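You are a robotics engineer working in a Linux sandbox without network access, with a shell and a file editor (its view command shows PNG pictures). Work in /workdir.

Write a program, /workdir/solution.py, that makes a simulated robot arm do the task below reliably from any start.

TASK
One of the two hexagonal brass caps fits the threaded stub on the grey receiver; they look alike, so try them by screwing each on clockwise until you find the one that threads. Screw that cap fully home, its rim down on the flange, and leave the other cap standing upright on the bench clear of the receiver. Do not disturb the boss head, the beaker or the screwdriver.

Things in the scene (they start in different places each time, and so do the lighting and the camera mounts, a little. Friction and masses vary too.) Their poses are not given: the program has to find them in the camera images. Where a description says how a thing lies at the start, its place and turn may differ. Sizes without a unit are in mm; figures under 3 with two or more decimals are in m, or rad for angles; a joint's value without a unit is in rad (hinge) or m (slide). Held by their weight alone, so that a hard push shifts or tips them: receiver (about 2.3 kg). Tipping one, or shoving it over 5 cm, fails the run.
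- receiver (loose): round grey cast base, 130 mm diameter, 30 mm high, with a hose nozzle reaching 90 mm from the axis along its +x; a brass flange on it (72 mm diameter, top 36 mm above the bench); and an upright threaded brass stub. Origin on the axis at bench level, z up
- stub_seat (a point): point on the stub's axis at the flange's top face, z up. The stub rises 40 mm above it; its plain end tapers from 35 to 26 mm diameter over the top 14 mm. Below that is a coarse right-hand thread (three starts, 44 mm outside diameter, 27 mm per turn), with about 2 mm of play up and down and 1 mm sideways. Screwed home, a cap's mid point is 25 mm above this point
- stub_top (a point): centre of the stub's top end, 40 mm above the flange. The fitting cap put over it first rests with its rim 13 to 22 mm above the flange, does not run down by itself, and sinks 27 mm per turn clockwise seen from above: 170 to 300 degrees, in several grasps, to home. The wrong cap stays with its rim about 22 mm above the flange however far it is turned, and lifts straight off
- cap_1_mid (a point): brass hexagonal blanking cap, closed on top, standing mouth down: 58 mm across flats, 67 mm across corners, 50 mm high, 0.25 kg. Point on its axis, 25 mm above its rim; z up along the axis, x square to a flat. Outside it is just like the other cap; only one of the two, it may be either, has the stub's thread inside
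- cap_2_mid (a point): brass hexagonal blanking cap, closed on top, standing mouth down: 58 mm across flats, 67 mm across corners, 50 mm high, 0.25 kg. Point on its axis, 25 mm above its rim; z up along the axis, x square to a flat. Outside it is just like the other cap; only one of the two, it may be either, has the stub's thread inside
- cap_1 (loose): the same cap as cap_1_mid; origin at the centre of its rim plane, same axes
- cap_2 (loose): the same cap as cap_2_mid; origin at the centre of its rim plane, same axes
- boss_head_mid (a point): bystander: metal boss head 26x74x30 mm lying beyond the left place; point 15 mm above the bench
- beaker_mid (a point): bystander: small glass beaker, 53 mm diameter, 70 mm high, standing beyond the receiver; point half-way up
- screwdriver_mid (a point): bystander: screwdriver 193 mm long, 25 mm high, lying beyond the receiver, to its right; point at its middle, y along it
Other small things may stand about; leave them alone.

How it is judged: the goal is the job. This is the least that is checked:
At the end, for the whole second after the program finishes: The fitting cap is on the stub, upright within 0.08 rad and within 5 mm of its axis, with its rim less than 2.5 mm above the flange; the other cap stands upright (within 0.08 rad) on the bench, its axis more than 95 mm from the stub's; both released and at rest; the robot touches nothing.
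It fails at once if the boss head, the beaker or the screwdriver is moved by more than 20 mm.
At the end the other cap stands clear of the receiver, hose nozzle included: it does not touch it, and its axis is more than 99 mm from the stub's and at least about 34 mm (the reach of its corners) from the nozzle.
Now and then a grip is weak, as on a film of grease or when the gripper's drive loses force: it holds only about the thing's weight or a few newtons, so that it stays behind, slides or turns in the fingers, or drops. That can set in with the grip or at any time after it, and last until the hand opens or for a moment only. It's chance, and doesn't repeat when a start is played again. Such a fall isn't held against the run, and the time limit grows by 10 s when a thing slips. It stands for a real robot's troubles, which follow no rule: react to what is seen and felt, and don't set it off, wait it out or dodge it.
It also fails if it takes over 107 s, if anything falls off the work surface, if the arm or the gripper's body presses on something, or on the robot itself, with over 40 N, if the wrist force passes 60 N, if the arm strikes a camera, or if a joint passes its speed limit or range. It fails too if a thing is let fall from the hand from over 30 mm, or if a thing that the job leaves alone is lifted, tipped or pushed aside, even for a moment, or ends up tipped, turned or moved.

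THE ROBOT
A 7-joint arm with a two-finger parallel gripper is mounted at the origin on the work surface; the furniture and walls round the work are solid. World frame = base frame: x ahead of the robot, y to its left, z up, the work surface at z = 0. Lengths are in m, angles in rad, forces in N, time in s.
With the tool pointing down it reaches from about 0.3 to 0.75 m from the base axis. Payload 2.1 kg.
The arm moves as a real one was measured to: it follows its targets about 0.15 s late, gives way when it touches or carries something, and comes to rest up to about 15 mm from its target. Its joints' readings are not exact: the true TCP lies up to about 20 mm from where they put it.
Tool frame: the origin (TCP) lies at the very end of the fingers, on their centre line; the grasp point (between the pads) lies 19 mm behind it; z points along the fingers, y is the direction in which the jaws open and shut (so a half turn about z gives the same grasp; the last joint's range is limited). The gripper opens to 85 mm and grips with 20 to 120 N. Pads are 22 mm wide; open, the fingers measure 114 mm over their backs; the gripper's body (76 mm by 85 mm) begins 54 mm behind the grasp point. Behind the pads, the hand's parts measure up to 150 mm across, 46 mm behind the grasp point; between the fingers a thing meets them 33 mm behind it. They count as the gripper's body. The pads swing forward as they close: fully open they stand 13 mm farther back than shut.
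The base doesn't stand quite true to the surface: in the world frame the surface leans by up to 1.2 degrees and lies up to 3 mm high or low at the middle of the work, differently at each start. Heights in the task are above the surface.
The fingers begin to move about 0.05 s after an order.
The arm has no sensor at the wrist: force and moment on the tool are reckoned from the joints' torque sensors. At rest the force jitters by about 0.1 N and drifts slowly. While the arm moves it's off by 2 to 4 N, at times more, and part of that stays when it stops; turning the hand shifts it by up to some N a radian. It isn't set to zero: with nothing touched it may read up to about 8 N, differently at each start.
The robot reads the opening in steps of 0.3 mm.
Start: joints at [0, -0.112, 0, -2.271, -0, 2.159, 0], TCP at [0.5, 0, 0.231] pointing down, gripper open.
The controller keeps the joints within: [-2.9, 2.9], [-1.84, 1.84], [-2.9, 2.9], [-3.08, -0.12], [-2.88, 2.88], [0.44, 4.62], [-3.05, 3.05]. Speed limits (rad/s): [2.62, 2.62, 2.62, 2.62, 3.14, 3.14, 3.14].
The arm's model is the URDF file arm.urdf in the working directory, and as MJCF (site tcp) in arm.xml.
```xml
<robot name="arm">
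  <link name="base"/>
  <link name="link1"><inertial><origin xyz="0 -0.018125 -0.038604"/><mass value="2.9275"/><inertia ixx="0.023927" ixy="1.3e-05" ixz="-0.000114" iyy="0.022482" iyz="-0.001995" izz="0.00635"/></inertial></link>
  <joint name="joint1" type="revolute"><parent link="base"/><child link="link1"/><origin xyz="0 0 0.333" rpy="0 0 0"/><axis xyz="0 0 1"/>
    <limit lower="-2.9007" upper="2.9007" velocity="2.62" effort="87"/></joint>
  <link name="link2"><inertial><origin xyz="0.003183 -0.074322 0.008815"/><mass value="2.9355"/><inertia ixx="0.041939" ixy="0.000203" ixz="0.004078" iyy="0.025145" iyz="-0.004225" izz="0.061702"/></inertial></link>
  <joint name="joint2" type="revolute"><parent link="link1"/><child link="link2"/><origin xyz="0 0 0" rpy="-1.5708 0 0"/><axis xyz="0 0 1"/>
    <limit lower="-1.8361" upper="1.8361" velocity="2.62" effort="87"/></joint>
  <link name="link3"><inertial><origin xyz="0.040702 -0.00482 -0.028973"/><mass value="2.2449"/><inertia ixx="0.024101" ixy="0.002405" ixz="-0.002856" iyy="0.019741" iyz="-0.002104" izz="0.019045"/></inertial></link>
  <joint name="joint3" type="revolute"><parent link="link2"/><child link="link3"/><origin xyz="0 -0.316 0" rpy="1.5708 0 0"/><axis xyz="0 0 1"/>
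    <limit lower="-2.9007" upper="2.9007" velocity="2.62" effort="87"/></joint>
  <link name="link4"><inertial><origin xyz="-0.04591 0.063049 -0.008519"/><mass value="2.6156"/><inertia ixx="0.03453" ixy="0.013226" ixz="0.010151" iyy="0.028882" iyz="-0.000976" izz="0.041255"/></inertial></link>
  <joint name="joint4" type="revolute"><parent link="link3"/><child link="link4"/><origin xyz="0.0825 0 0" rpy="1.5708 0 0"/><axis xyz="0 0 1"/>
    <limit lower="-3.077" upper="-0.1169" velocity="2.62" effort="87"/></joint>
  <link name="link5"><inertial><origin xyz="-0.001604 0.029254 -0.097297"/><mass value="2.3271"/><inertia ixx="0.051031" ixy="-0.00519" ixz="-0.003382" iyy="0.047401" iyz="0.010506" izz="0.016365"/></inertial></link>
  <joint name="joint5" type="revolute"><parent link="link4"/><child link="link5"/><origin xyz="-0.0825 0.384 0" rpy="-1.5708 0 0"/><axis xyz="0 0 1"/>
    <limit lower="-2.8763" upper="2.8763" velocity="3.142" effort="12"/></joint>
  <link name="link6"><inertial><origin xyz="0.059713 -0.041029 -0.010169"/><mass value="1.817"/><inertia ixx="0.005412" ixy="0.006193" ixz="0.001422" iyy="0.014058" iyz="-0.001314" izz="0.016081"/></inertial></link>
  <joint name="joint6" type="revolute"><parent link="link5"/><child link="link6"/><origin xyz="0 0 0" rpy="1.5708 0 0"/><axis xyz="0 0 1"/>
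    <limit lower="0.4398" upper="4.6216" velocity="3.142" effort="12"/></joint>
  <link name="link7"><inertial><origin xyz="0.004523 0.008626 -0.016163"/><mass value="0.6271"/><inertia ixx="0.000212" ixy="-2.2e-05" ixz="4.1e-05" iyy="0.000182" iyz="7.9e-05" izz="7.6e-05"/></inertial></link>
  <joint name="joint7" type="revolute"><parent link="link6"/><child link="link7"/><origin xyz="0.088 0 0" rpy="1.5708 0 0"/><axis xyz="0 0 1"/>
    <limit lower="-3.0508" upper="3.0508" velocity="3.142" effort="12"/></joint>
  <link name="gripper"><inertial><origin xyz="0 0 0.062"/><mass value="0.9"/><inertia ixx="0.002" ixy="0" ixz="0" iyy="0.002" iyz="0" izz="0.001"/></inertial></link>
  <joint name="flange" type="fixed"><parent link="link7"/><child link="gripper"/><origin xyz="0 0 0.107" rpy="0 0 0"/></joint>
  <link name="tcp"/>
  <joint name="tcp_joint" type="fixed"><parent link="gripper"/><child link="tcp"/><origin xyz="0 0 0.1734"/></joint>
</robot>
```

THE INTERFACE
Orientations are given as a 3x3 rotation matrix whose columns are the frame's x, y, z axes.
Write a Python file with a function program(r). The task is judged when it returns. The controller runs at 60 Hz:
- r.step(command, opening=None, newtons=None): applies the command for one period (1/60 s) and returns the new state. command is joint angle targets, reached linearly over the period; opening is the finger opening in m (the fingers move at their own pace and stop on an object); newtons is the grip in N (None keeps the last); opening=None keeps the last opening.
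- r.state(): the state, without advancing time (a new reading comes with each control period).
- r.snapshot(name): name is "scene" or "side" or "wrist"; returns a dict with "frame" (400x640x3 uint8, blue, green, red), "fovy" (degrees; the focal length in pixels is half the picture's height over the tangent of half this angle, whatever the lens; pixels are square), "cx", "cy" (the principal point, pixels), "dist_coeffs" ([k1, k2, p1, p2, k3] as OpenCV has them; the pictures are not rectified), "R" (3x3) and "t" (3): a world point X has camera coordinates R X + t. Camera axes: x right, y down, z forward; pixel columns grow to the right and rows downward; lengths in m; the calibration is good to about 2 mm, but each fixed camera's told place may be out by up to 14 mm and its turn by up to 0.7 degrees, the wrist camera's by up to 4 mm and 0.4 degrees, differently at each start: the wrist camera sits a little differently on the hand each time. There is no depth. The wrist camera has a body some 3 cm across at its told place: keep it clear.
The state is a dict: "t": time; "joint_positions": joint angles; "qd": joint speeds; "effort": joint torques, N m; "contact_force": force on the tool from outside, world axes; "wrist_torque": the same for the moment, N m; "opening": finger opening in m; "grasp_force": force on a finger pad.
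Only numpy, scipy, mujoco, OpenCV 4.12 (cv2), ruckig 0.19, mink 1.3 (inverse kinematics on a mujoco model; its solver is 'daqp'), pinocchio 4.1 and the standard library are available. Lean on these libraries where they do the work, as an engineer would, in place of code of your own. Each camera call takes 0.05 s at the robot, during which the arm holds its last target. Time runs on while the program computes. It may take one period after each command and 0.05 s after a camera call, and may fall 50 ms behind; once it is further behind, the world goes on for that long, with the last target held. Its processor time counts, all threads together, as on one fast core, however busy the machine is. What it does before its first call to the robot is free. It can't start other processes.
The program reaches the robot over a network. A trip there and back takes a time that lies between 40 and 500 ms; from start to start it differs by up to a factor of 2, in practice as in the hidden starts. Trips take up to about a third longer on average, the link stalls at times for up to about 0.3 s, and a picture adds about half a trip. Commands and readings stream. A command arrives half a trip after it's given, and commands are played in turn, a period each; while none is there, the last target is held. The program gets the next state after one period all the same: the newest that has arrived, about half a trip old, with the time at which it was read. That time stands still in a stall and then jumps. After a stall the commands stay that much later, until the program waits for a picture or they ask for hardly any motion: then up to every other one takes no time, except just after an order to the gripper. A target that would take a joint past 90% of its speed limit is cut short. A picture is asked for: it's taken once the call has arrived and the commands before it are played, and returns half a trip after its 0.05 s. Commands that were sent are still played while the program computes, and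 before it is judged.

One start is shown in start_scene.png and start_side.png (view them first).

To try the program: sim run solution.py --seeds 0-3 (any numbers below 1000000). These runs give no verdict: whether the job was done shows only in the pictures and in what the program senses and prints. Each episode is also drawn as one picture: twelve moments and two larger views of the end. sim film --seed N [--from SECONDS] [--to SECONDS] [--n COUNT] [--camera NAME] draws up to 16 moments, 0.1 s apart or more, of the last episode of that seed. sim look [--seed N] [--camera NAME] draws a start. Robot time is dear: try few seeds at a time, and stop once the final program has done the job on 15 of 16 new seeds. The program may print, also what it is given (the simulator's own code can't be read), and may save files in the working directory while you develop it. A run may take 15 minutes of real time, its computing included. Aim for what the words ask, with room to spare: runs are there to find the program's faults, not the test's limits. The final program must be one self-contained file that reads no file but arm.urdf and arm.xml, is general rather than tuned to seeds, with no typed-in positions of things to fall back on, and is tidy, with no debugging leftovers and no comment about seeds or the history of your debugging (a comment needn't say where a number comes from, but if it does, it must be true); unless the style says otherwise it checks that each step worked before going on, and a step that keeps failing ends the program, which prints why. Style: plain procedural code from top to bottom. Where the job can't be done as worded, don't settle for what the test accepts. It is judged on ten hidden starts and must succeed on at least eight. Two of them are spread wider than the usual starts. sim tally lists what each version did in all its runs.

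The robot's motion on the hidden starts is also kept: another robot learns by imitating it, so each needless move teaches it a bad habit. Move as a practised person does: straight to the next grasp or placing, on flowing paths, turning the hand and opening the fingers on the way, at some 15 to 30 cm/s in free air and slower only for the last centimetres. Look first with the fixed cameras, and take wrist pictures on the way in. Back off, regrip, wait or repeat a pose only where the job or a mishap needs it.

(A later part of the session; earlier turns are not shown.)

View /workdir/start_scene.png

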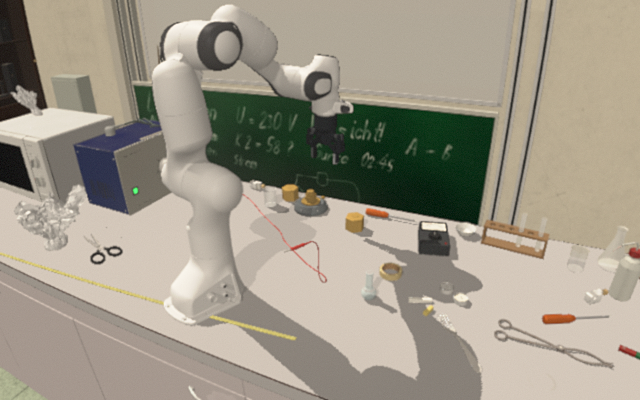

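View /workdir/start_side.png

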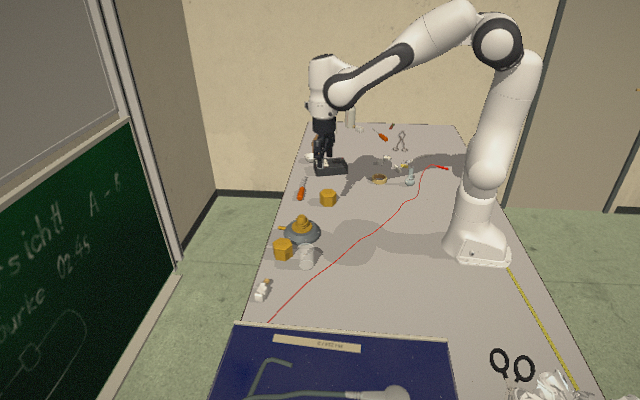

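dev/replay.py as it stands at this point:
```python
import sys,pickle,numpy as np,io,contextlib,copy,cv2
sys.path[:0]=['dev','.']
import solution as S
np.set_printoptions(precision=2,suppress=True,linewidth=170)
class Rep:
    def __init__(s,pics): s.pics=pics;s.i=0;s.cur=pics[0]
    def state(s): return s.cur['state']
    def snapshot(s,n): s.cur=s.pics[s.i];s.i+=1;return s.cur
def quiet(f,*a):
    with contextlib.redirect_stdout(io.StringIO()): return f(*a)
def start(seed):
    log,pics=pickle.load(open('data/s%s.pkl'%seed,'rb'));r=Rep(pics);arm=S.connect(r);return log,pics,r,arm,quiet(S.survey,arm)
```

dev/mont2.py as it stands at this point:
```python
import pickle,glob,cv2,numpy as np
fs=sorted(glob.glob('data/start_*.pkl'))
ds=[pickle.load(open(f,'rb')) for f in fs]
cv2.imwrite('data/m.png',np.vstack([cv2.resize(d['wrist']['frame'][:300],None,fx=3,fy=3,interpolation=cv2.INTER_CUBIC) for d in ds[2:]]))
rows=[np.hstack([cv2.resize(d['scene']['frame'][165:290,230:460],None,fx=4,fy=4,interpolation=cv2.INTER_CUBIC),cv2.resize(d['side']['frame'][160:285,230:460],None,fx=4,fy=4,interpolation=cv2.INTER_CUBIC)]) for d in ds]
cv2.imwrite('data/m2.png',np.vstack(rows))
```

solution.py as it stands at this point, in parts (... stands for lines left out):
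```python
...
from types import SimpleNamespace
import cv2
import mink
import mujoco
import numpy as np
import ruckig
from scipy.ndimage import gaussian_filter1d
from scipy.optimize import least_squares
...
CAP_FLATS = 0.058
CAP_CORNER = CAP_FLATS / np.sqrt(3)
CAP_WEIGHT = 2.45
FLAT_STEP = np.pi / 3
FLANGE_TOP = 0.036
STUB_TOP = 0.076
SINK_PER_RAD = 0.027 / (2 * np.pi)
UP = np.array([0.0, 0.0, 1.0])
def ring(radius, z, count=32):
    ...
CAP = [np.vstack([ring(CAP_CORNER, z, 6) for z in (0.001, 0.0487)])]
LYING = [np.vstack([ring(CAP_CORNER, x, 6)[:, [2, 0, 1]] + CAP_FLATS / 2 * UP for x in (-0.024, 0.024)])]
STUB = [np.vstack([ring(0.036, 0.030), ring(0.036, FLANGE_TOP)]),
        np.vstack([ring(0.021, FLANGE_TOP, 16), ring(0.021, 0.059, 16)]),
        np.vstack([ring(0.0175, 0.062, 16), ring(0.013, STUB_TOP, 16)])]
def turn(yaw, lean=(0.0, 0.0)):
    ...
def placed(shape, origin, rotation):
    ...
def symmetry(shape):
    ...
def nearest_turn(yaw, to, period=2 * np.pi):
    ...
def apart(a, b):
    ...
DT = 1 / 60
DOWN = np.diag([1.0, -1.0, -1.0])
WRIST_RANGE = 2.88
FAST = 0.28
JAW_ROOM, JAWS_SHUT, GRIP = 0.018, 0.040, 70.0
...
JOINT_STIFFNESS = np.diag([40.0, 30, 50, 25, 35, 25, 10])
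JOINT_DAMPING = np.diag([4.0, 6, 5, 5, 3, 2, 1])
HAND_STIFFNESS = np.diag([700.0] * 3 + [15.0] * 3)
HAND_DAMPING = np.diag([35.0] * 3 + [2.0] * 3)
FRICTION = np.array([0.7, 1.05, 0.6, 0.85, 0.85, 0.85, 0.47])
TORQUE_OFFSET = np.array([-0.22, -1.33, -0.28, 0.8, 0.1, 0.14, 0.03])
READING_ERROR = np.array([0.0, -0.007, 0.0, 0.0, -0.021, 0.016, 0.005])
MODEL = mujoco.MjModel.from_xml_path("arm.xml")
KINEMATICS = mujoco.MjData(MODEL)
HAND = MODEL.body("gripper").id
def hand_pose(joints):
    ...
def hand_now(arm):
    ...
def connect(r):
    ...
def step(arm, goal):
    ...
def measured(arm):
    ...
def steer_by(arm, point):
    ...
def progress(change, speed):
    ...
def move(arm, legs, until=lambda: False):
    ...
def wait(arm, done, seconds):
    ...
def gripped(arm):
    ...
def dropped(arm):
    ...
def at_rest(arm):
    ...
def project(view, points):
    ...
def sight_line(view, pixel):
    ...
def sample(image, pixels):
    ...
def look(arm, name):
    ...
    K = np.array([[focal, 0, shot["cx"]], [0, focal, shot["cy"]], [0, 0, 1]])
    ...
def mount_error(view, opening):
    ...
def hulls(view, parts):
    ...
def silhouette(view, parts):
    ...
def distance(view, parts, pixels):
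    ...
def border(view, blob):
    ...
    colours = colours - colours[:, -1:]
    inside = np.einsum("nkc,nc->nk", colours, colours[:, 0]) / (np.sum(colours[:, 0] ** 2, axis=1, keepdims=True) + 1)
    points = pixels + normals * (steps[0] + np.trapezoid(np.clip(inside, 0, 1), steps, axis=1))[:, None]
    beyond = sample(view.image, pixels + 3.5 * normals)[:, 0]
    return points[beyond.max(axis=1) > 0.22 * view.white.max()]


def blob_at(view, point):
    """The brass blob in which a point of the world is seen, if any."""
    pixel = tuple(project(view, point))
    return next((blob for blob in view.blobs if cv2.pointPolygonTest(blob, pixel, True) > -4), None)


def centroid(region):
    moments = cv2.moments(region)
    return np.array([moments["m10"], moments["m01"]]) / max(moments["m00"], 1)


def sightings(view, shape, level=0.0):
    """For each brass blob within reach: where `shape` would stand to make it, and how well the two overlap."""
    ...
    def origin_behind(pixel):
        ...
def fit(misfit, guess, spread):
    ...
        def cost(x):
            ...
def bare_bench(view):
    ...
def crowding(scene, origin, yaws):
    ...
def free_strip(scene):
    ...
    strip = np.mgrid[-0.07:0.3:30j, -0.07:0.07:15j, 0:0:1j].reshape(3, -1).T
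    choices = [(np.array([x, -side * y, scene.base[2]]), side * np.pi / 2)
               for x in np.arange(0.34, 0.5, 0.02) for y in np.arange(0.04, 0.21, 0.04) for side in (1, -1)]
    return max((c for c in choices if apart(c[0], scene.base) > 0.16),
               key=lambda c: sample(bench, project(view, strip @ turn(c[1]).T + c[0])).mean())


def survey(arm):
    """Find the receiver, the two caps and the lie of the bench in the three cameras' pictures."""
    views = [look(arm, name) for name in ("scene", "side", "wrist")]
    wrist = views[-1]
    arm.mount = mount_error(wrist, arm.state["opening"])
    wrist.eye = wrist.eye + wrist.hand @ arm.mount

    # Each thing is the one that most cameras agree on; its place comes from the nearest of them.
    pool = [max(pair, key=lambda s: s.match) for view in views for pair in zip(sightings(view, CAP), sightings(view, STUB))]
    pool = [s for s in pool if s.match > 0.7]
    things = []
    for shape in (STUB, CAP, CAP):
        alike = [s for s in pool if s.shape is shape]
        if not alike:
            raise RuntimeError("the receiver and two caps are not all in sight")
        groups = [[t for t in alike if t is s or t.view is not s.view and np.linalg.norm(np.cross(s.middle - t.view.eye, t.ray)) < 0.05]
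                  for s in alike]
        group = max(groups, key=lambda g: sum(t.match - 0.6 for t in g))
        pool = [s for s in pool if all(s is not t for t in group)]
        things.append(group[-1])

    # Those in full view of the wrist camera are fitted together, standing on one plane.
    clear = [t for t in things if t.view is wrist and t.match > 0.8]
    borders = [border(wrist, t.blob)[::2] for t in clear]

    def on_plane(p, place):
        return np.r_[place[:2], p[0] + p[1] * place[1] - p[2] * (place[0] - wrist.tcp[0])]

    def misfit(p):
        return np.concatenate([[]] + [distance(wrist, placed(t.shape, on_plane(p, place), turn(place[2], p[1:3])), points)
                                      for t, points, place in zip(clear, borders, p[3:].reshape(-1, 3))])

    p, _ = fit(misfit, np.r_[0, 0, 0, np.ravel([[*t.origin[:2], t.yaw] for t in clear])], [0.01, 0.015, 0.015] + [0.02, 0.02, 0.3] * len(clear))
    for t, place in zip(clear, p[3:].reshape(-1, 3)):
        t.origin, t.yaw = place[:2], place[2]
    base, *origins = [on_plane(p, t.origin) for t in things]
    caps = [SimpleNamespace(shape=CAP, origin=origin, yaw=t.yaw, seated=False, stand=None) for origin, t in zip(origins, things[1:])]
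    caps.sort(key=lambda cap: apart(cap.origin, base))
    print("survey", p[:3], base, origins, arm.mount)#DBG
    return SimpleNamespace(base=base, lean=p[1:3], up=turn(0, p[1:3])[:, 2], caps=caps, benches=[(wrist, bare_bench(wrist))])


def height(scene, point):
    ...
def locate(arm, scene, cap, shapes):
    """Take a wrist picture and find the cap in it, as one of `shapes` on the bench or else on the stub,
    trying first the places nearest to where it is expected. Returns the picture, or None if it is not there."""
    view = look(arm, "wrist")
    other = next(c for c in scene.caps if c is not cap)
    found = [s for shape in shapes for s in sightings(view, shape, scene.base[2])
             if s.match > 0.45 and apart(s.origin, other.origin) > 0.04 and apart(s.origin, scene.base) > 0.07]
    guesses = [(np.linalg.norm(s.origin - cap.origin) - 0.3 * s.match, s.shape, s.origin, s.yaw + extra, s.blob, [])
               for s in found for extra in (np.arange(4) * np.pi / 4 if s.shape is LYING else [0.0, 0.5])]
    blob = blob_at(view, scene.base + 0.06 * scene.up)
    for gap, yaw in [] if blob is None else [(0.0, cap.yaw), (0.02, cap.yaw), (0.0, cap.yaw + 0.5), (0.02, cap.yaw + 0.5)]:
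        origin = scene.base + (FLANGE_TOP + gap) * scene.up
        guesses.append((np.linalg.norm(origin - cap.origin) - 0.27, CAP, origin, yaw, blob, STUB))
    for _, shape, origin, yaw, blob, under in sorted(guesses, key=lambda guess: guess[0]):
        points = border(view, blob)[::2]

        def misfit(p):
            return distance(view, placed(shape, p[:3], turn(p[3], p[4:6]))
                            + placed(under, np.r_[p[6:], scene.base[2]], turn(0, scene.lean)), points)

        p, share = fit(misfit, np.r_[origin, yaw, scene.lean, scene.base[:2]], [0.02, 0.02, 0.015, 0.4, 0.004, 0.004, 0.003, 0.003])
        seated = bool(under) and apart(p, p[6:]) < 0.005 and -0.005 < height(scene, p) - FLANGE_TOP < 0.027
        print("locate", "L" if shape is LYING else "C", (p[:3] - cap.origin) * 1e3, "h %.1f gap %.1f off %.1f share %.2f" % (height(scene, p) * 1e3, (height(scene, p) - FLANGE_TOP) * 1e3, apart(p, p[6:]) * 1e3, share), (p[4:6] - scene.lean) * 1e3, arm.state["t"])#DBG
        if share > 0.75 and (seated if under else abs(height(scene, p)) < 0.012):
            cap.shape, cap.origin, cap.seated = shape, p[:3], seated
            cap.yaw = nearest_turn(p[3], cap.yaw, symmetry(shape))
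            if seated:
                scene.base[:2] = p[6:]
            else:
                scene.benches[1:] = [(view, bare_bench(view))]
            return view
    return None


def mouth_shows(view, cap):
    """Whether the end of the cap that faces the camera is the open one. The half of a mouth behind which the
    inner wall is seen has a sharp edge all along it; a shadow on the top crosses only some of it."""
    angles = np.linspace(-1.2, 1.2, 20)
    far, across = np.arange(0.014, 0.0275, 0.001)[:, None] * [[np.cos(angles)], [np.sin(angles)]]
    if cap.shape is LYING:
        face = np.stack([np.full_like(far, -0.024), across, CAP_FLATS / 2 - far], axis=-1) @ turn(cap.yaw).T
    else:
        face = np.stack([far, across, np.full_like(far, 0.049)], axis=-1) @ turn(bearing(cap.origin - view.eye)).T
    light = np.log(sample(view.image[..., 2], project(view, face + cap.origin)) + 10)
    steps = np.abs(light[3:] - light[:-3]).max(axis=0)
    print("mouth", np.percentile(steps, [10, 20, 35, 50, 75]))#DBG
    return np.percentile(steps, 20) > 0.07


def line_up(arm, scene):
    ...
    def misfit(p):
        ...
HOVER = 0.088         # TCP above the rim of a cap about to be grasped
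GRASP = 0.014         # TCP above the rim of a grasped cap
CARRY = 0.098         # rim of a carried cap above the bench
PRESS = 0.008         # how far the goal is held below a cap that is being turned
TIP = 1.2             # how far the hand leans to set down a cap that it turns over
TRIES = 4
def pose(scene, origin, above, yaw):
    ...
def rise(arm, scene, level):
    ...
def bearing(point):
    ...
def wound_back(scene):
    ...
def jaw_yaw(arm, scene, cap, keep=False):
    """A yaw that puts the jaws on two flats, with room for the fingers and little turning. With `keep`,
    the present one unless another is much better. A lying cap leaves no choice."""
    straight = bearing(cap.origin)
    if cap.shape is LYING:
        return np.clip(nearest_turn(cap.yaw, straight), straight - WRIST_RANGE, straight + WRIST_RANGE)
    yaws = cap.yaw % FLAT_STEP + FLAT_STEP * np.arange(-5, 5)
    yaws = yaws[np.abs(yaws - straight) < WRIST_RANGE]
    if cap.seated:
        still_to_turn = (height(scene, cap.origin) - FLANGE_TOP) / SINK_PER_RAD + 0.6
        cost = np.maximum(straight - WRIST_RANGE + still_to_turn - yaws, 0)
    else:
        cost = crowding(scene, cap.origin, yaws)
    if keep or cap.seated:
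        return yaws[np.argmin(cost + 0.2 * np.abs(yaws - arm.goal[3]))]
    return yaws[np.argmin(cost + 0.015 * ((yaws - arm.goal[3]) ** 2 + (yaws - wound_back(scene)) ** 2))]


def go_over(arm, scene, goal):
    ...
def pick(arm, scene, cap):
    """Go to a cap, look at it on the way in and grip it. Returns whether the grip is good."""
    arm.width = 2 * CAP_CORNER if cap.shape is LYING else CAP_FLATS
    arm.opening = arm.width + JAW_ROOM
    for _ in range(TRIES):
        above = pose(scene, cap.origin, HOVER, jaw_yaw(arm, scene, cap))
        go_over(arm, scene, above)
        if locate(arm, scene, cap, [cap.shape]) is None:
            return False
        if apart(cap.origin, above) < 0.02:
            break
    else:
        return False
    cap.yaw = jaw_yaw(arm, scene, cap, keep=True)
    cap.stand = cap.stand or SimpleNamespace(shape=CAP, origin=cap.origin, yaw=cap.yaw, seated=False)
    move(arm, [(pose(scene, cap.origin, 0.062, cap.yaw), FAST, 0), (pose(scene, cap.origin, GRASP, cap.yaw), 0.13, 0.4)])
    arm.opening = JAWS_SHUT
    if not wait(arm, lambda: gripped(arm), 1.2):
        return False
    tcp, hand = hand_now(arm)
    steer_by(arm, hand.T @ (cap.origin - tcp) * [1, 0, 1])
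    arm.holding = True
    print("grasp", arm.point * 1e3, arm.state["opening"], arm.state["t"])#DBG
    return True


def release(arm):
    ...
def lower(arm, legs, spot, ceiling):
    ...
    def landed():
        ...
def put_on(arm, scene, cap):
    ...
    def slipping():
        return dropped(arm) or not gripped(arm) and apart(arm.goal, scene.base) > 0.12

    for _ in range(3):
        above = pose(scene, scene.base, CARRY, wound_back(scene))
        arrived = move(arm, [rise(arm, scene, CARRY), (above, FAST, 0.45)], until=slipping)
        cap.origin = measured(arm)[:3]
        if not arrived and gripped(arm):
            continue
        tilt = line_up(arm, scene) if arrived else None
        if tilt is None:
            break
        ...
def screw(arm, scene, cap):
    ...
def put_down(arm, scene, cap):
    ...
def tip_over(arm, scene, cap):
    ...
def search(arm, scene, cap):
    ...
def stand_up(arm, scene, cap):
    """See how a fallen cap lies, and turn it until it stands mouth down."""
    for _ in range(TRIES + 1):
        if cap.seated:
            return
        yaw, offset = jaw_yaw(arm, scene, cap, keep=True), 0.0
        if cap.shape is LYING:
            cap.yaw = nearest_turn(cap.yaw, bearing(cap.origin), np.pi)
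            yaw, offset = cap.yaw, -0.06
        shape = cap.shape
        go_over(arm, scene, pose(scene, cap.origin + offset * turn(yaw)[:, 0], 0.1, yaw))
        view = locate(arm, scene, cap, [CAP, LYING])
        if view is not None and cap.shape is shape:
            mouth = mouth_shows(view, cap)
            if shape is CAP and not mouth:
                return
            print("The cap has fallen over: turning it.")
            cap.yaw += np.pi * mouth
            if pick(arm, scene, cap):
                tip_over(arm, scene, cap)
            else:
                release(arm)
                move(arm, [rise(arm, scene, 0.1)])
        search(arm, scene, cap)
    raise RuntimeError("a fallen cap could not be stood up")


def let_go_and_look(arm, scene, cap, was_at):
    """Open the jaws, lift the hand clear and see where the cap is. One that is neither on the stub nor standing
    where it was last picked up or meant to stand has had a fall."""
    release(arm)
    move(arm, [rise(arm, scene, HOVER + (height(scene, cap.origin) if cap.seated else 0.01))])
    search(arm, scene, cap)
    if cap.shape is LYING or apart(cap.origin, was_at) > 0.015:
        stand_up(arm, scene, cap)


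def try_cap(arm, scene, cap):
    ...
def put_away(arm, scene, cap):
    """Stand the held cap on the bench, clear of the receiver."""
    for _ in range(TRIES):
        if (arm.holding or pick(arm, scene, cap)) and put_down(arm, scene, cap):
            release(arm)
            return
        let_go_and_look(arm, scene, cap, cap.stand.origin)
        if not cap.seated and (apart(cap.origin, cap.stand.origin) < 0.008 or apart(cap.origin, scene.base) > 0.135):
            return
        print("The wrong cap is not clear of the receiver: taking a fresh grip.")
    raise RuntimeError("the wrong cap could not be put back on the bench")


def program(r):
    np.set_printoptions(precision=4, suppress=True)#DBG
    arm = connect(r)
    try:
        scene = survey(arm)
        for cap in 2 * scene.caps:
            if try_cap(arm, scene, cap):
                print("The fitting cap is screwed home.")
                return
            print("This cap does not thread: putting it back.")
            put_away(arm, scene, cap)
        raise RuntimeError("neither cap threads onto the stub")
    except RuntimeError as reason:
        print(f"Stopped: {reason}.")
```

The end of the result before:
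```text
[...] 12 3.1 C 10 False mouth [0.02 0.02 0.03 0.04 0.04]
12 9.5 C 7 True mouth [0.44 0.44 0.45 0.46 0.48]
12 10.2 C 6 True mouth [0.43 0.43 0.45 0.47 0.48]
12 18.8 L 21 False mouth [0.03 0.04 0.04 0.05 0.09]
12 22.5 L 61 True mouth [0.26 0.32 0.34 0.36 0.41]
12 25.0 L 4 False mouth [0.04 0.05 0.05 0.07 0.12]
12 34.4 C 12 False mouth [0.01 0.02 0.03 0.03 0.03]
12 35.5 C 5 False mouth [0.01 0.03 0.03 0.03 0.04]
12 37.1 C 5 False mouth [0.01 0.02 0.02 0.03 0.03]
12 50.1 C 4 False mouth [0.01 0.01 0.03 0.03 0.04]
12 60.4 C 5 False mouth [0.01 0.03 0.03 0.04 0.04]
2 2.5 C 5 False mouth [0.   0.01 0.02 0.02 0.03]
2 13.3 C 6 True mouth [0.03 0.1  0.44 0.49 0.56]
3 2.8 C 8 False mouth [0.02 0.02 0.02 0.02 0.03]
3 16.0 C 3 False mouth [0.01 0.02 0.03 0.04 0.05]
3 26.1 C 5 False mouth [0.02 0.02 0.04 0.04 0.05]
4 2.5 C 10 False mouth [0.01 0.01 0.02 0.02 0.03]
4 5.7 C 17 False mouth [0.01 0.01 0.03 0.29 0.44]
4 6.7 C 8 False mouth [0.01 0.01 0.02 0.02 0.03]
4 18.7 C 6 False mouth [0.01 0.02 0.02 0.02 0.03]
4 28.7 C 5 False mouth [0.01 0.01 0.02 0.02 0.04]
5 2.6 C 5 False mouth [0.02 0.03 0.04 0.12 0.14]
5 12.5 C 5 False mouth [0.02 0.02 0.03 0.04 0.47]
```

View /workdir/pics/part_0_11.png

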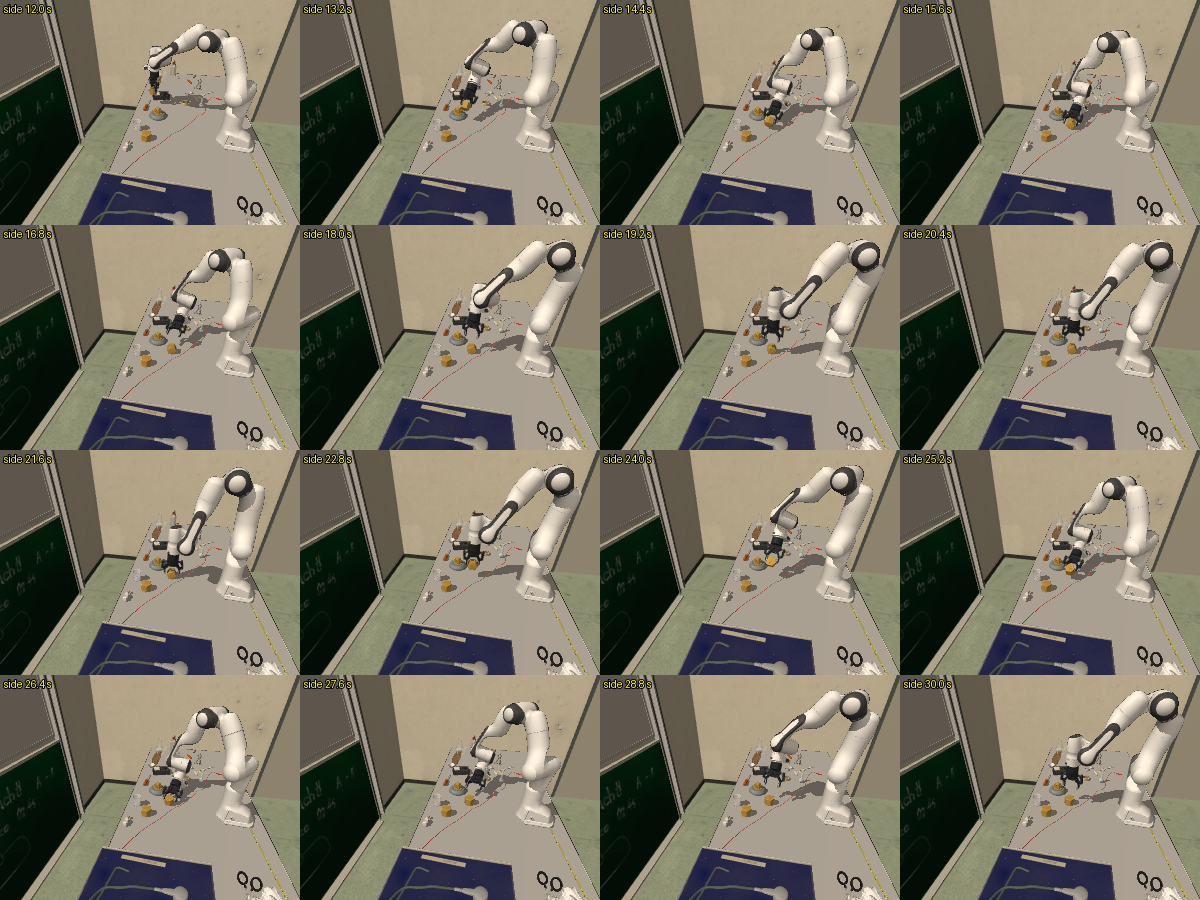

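```bash
cd /workdir; python3 - <<'E'
s=open('solution.py').read()
def rep(a,b):
    global s
    assert s.count(a)==1,(s.count(a),a)
    s=s.replace(a,b)
def between(a,b,new):
    global s
    i=s.index(a);j=s.index(b,i) if b else len(s);s=s[:i]+new+s[j:]
rep('np.percentile(steps, 20) > 0.07','np.percentile(steps, 10) > 0.055')
between('def blob_at','def centroid','''def blob_at(view, point):
    """The brass blob in or next to which a point of the world is seen, if any."""
    pixel = tuple(project(view, point))
    depths = [cv2.pointPolygonTest(blob, pixel, True) for blob in view.blobs]
    return view.blobs[np.argmax(depths)] if max(depths, default=-np.inf) > -15 else None


''')
between('def survey(arm):','    # Those in full view','''def identify(views):
    """Sightings of the receiver and the two caps: those that most views agree on, each from the last view that
    has it. That view's error, as far as the other things show it, is taken out."""
    pool = [max(pair, key=lambda s: s.match) for view in views for pair in zip(sightings(view, CAP), sightings(view, STUB))]
    pool = [s for s in pool if s.match > 0.7]
    groups = []
    for shape in (STUB, CAP, CAP):
        alike = [s for s in pool if s.shape is shape]
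        if not alike:
            raise RuntimeError("the receiver and two caps are not all in sight")
        agreeing = [[t for t in alike if t is s or t.view is not s.view and np.linalg.norm(np.cross(s.middle - t.view.eye, t.ray)) < 0.05]
                    for s in alike]
        groups.append(max(agreeing, key=lambda group: sum(t.match - 0.6 for t in group)))
        pool = [s for s in pool if all(s is not t for t in groups[-1]) and apart(s.origin, groups[-1][-1].origin) > 0.06]
    things = [group[-1] for group in groups]
    for thing in things:
        errors = [s.origin - group[-1].origin for group in groups for s in group[:-1] if s.view is thing.view and group[-1].view is views[-1]]
        if errors:
            thing.origin = thing.origin - np.mean(errors, axis=0)
    return things


def survey(arm):
    """Find the receiver, the two caps and the lie of the bench in the three cameras' pictures."""
    views = [look(arm, name) for name in ("scene", "side", "wrist")]
    wrist = views[-1]
    arm.mount = mount_error(wrist, arm.state["opening"])
    wrist.eye = wrist.eye + wrist.hand @ arm.mount
    things = identify(views)

''')
rep('# Those in full view','# The things in full view')
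rep('seated=False, stand=None)','seated=False, stand=None, seen_at=None)')
rep('cap.shape, cap.origin, cap.seated = shape, p[:3], seated','cap.shape, cap.origin, cap.seated, cap.seen_at = shape, p[:3], seated, arm.state["t"]')
rep('cost + 0.015 * ((yaws - arm.goal[3]) ** 2 + (yaws - wound_back(scene)) ** 2))','cost + 0.012 * (yaws - arm.goal[3]) ** 2 + 0.02 * (yaws - wound_back(scene)) ** 2)')
between('''    for _ in range(TRIES):
        above = pose(scene, cap.origin, HOVER''','    cap.yaw = jaw_yaw(arm, scene, cap, keep=True)','''    for _ in range(TRIES):
        if cap.seen_at == arm.state["t"] and apart(cap.origin, arm.goal) < 0.02:
            break
        go_over(arm, scene, pose(scene, cap.origin, HOVER, jaw_yaw(arm, scene, cap)))
        if locate(arm, scene, cap, [cap.shape]) is None:
            return False
    else:
        return False
''')
rep('''    if not wait(arm, lambda: gripped(arm), 1.2):
''','''    wait(arm, lambda: arm.state["opening"] < arm.width + 0.002, 1.2)
    if not wait(arm, lambda: gripped(arm), 0.4):
''')
rep('''        if tilt is None:
            break''','''        if tilt is None or abs(tilt) > 0.15:
            break''')
between('''        yaw, offset = jaw_yaw''','''        view = locate(arm, scene, cap, [CAP, LYING])''','''        shape = cap.shape
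        cap.yaw = nearest_turn(cap.yaw, arm.goal[3], symmetry(shape))
        go_over(arm, scene, pose(scene, cap.origin, HOVER, jaw_yaw(arm, scene, cap)))
''')
rep('''                move(arm, [rise(arm, scene, 0.1)])''','''                move(arm, [rise(arm, scene, HOVER)])''')
rep('''    move(arm, [rise(arm, scene, HOVER + (height(scene, cap.origin) if cap.seated else 0.01))])''','''    over_stub = apart(cap.origin, scene.base) < 0.06
    move(arm, [rise(arm, scene, HOVER + over_stub * np.clip(height(scene, cap.origin), FLANGE_TOP, STUB_TOP))])''')
rep('''                print("The fitting cap is screwed home.")''','''                print(f"The fitting cap is home: its rim is seen {1e3 * (height(scene, cap.origin) - FLANGE_TOP):.1f} mm above the flange.")''')
open('solution.py','w').write(s)
E
cat > dev/surv.py <<'E'
from replay import *
import glob
E=[];ims=[]
for i,f in enumerate(sorted(glob.glob('data/start_*.pkl'))):
    d=pickle.load(open(f,'rb'))
    def run(blank=None,off=()):
        pics=[dict(d[n],state=d['state'],frame=d[n]['frame'].copy()) for n in ('scene','side','wrist')]
        if blank is not None: cv2.circle(pics[2]['frame'],tuple(int(x) for x in blank),55,(30,30,30),-1)
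        for k in off: pics[k]['frame'][:]=150
        arm=S.connect(Rep(pics));return arm,quiet(S.survey,arm)
    arm,sc=run();v=sc.benches[0][0];out=[]
    for o,z in [(c.origin,.025) for c in sc.caps]+[(sc.base,.04)]:
        for off in ((),(1,)):
            try:
                _,s2=run(S.project(v,o+[0,0,z]),off);out.append(1e3*max(np.linalg.norm(s2.base-sc.base),max(min(np.linalg.norm(c.origin-e.origin) for e in s2.caps) for c in sc.caps)))
            except RuntimeError: out.append(-1)
    im=np.uint8(v.image)
    ys=[]
    for c in sc.caps:
        yw=S.jaw_yaw(arm,sc,c);ys.append(yw)
        for s in (1,-1):
            cv2.polylines(im,[np.int32(S.project(v,np.array([[a,s*b,.01] for a,b in((-.011,.038),(.011,.038),(.011,.055),(-.011,.055))])@S.turn(yw).T+c.origin))],True,(255,0,0),1)
    ims.append(im[20:300])
    print(i,'mount',arm.mount*1e3,'lean',sc.lean*1e3,'blank err',np.round(out),'yaws',np.array(ys))
cv2.imwrite('data/m.png',np.vstack([np.hstack(ims[i:i+4]) for i in range(0,24,4)]))
E
python3 dev/surv.py
```

View /workdir/data/m.png

```text
0 mount [0.63 0.64 1.27] lean [  0.91 -21.82] blank err [ 6. 10.  4.  4.  3.  3.] yaws [1.88 1.41]
1 mount [-1.86  1.77  0.85] lean [ 5.9  -2.31] blank err [20. 18. 21. 26.  4.  3.] yaws [1.76 1.79]
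2 mount [-1.21 -2.18  0.36] lean [-3.73  9.04] blank err [4. 3. 5. 4. 1. 2.] yaws [2.58 2.43]
3 mount [-2.67  1.21 -0.7 ] lean [15.78  0.04] blank err [16. 16. 14. 12.  2.  8.] yaws [0.61 1.91]
4 mount [-0.42 -0.91  0.42] lean [ 5.24 -4.71] blank err [ 9.  9. 24. 12.  3.  3.] yaws [2.05 1.25]
5 mount [0.47 1.68 2.47] lean [5.76 1.27] blank err [10.  3.  4.  5.  6.  3.] yaws [0.47 1.05]
6 mount [0.45 2.03 0.46] lean [-7.64 13.87] blank err [ 9.  7. 11. 11.  9.  2.] yaws [2.16 0.43]
7 mount [ 0.06 -0.57  0.28] lean [ 7.51 -9.64] blank err [ 8. 14. 10. 12.  2.  3.] yaws [0.34 2.37]
8 mount [-3.11  1.68 -1.78] lean [-0.31 -9.89] blank err [11. 11. 12. 13.  1.  1.] yaws [1.25 1.01]
9 mount [1.89 0.19 2.05] lean [-14.33 -11.96] blank err [13.  9. 16. 15.  3. 10.] yaws [0.69 1.62]
10 mount [-2.2  -2.01 -2.36] lean [1.46 7.75] blank err [10. 10. 13. 12.  3.  3.] yaws [2.06 1.73]
11 mount [0.25 2.55 1.1 ] lean [ 4.95 11.94] blank err [5. 5. 6. 5. 2. 2.] yaws [2.89 1.87]
12 mount [-1.43  1.42  0.13] lean [-12.18 -15.79] blank err [10.  8. 10. 13.  3.  8.] yaws [0.06 0.77]
13 mount [ 1.28 -3.04  1.94] lean [ 11.79 -10.5 ] blank err [13. 20. 20. 15.  4.  2.] yaws [1.63 1.06]
14 mount [-1.81 -0.21  1.42] lean [-7.74  1.76] blank err [ 9.  6. 15.  6.  1.  5.] yaws [1.97 2.35]
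15 mount [ 2.98 -0.04  2.01] lean [14.67 -3.9 ] blank err [5. 7. 7. 7. 2. 3.] yaws [1.87 1.56]
16 mount [-1.71  1.16  2.54] lean [  4.63 -17.57] blank err [11. 20. 12. 11.  1.  6.] yaws [0.55 1.11]
17 mount [-0.92 -1.47 -0.62] lean [ 5.76 -2.96] blank err [ 8. 13.  8.  2.  2.  9.] yaws [1.8  1.37]
18 mount [1.41 0.69 0.17] lean [-4.32 14.92] blank err [13. 16.  9. 13.  3.  4.] yaws [2.14 2.92]
19 mount [0.49 0.72 1.03] lean [-10.44  -9.85] blank err [ 5.  5. 12.  6. 12.  3.] yaws [0.94 1.88]
20 mount [-1.26  1.02 -1.72] lean [-6.96  4.01] blank err [ 7. 11.  7.  8.  1.  6.] yaws [1.82 1.1 ]
21 mount [-0.48  1.02  2.75] lean [-4.43 -9.08] blank err [ 8.  8. 13.  8.  2.  2.] yaws [0.88 2.57]
22 mount [ 3.37 -2.49 -1.89] lean [12.43 -8.23] blank err [12.  3. 11.  8.  4.  5.] yaws [1.19 1.26]
23 mount [-1.35 -1.95  0.1 ] lean [-7.65 10.2 ] blank err [5. 6. 2. 9. 2. 2.] yaws [1.78 1.65]
```

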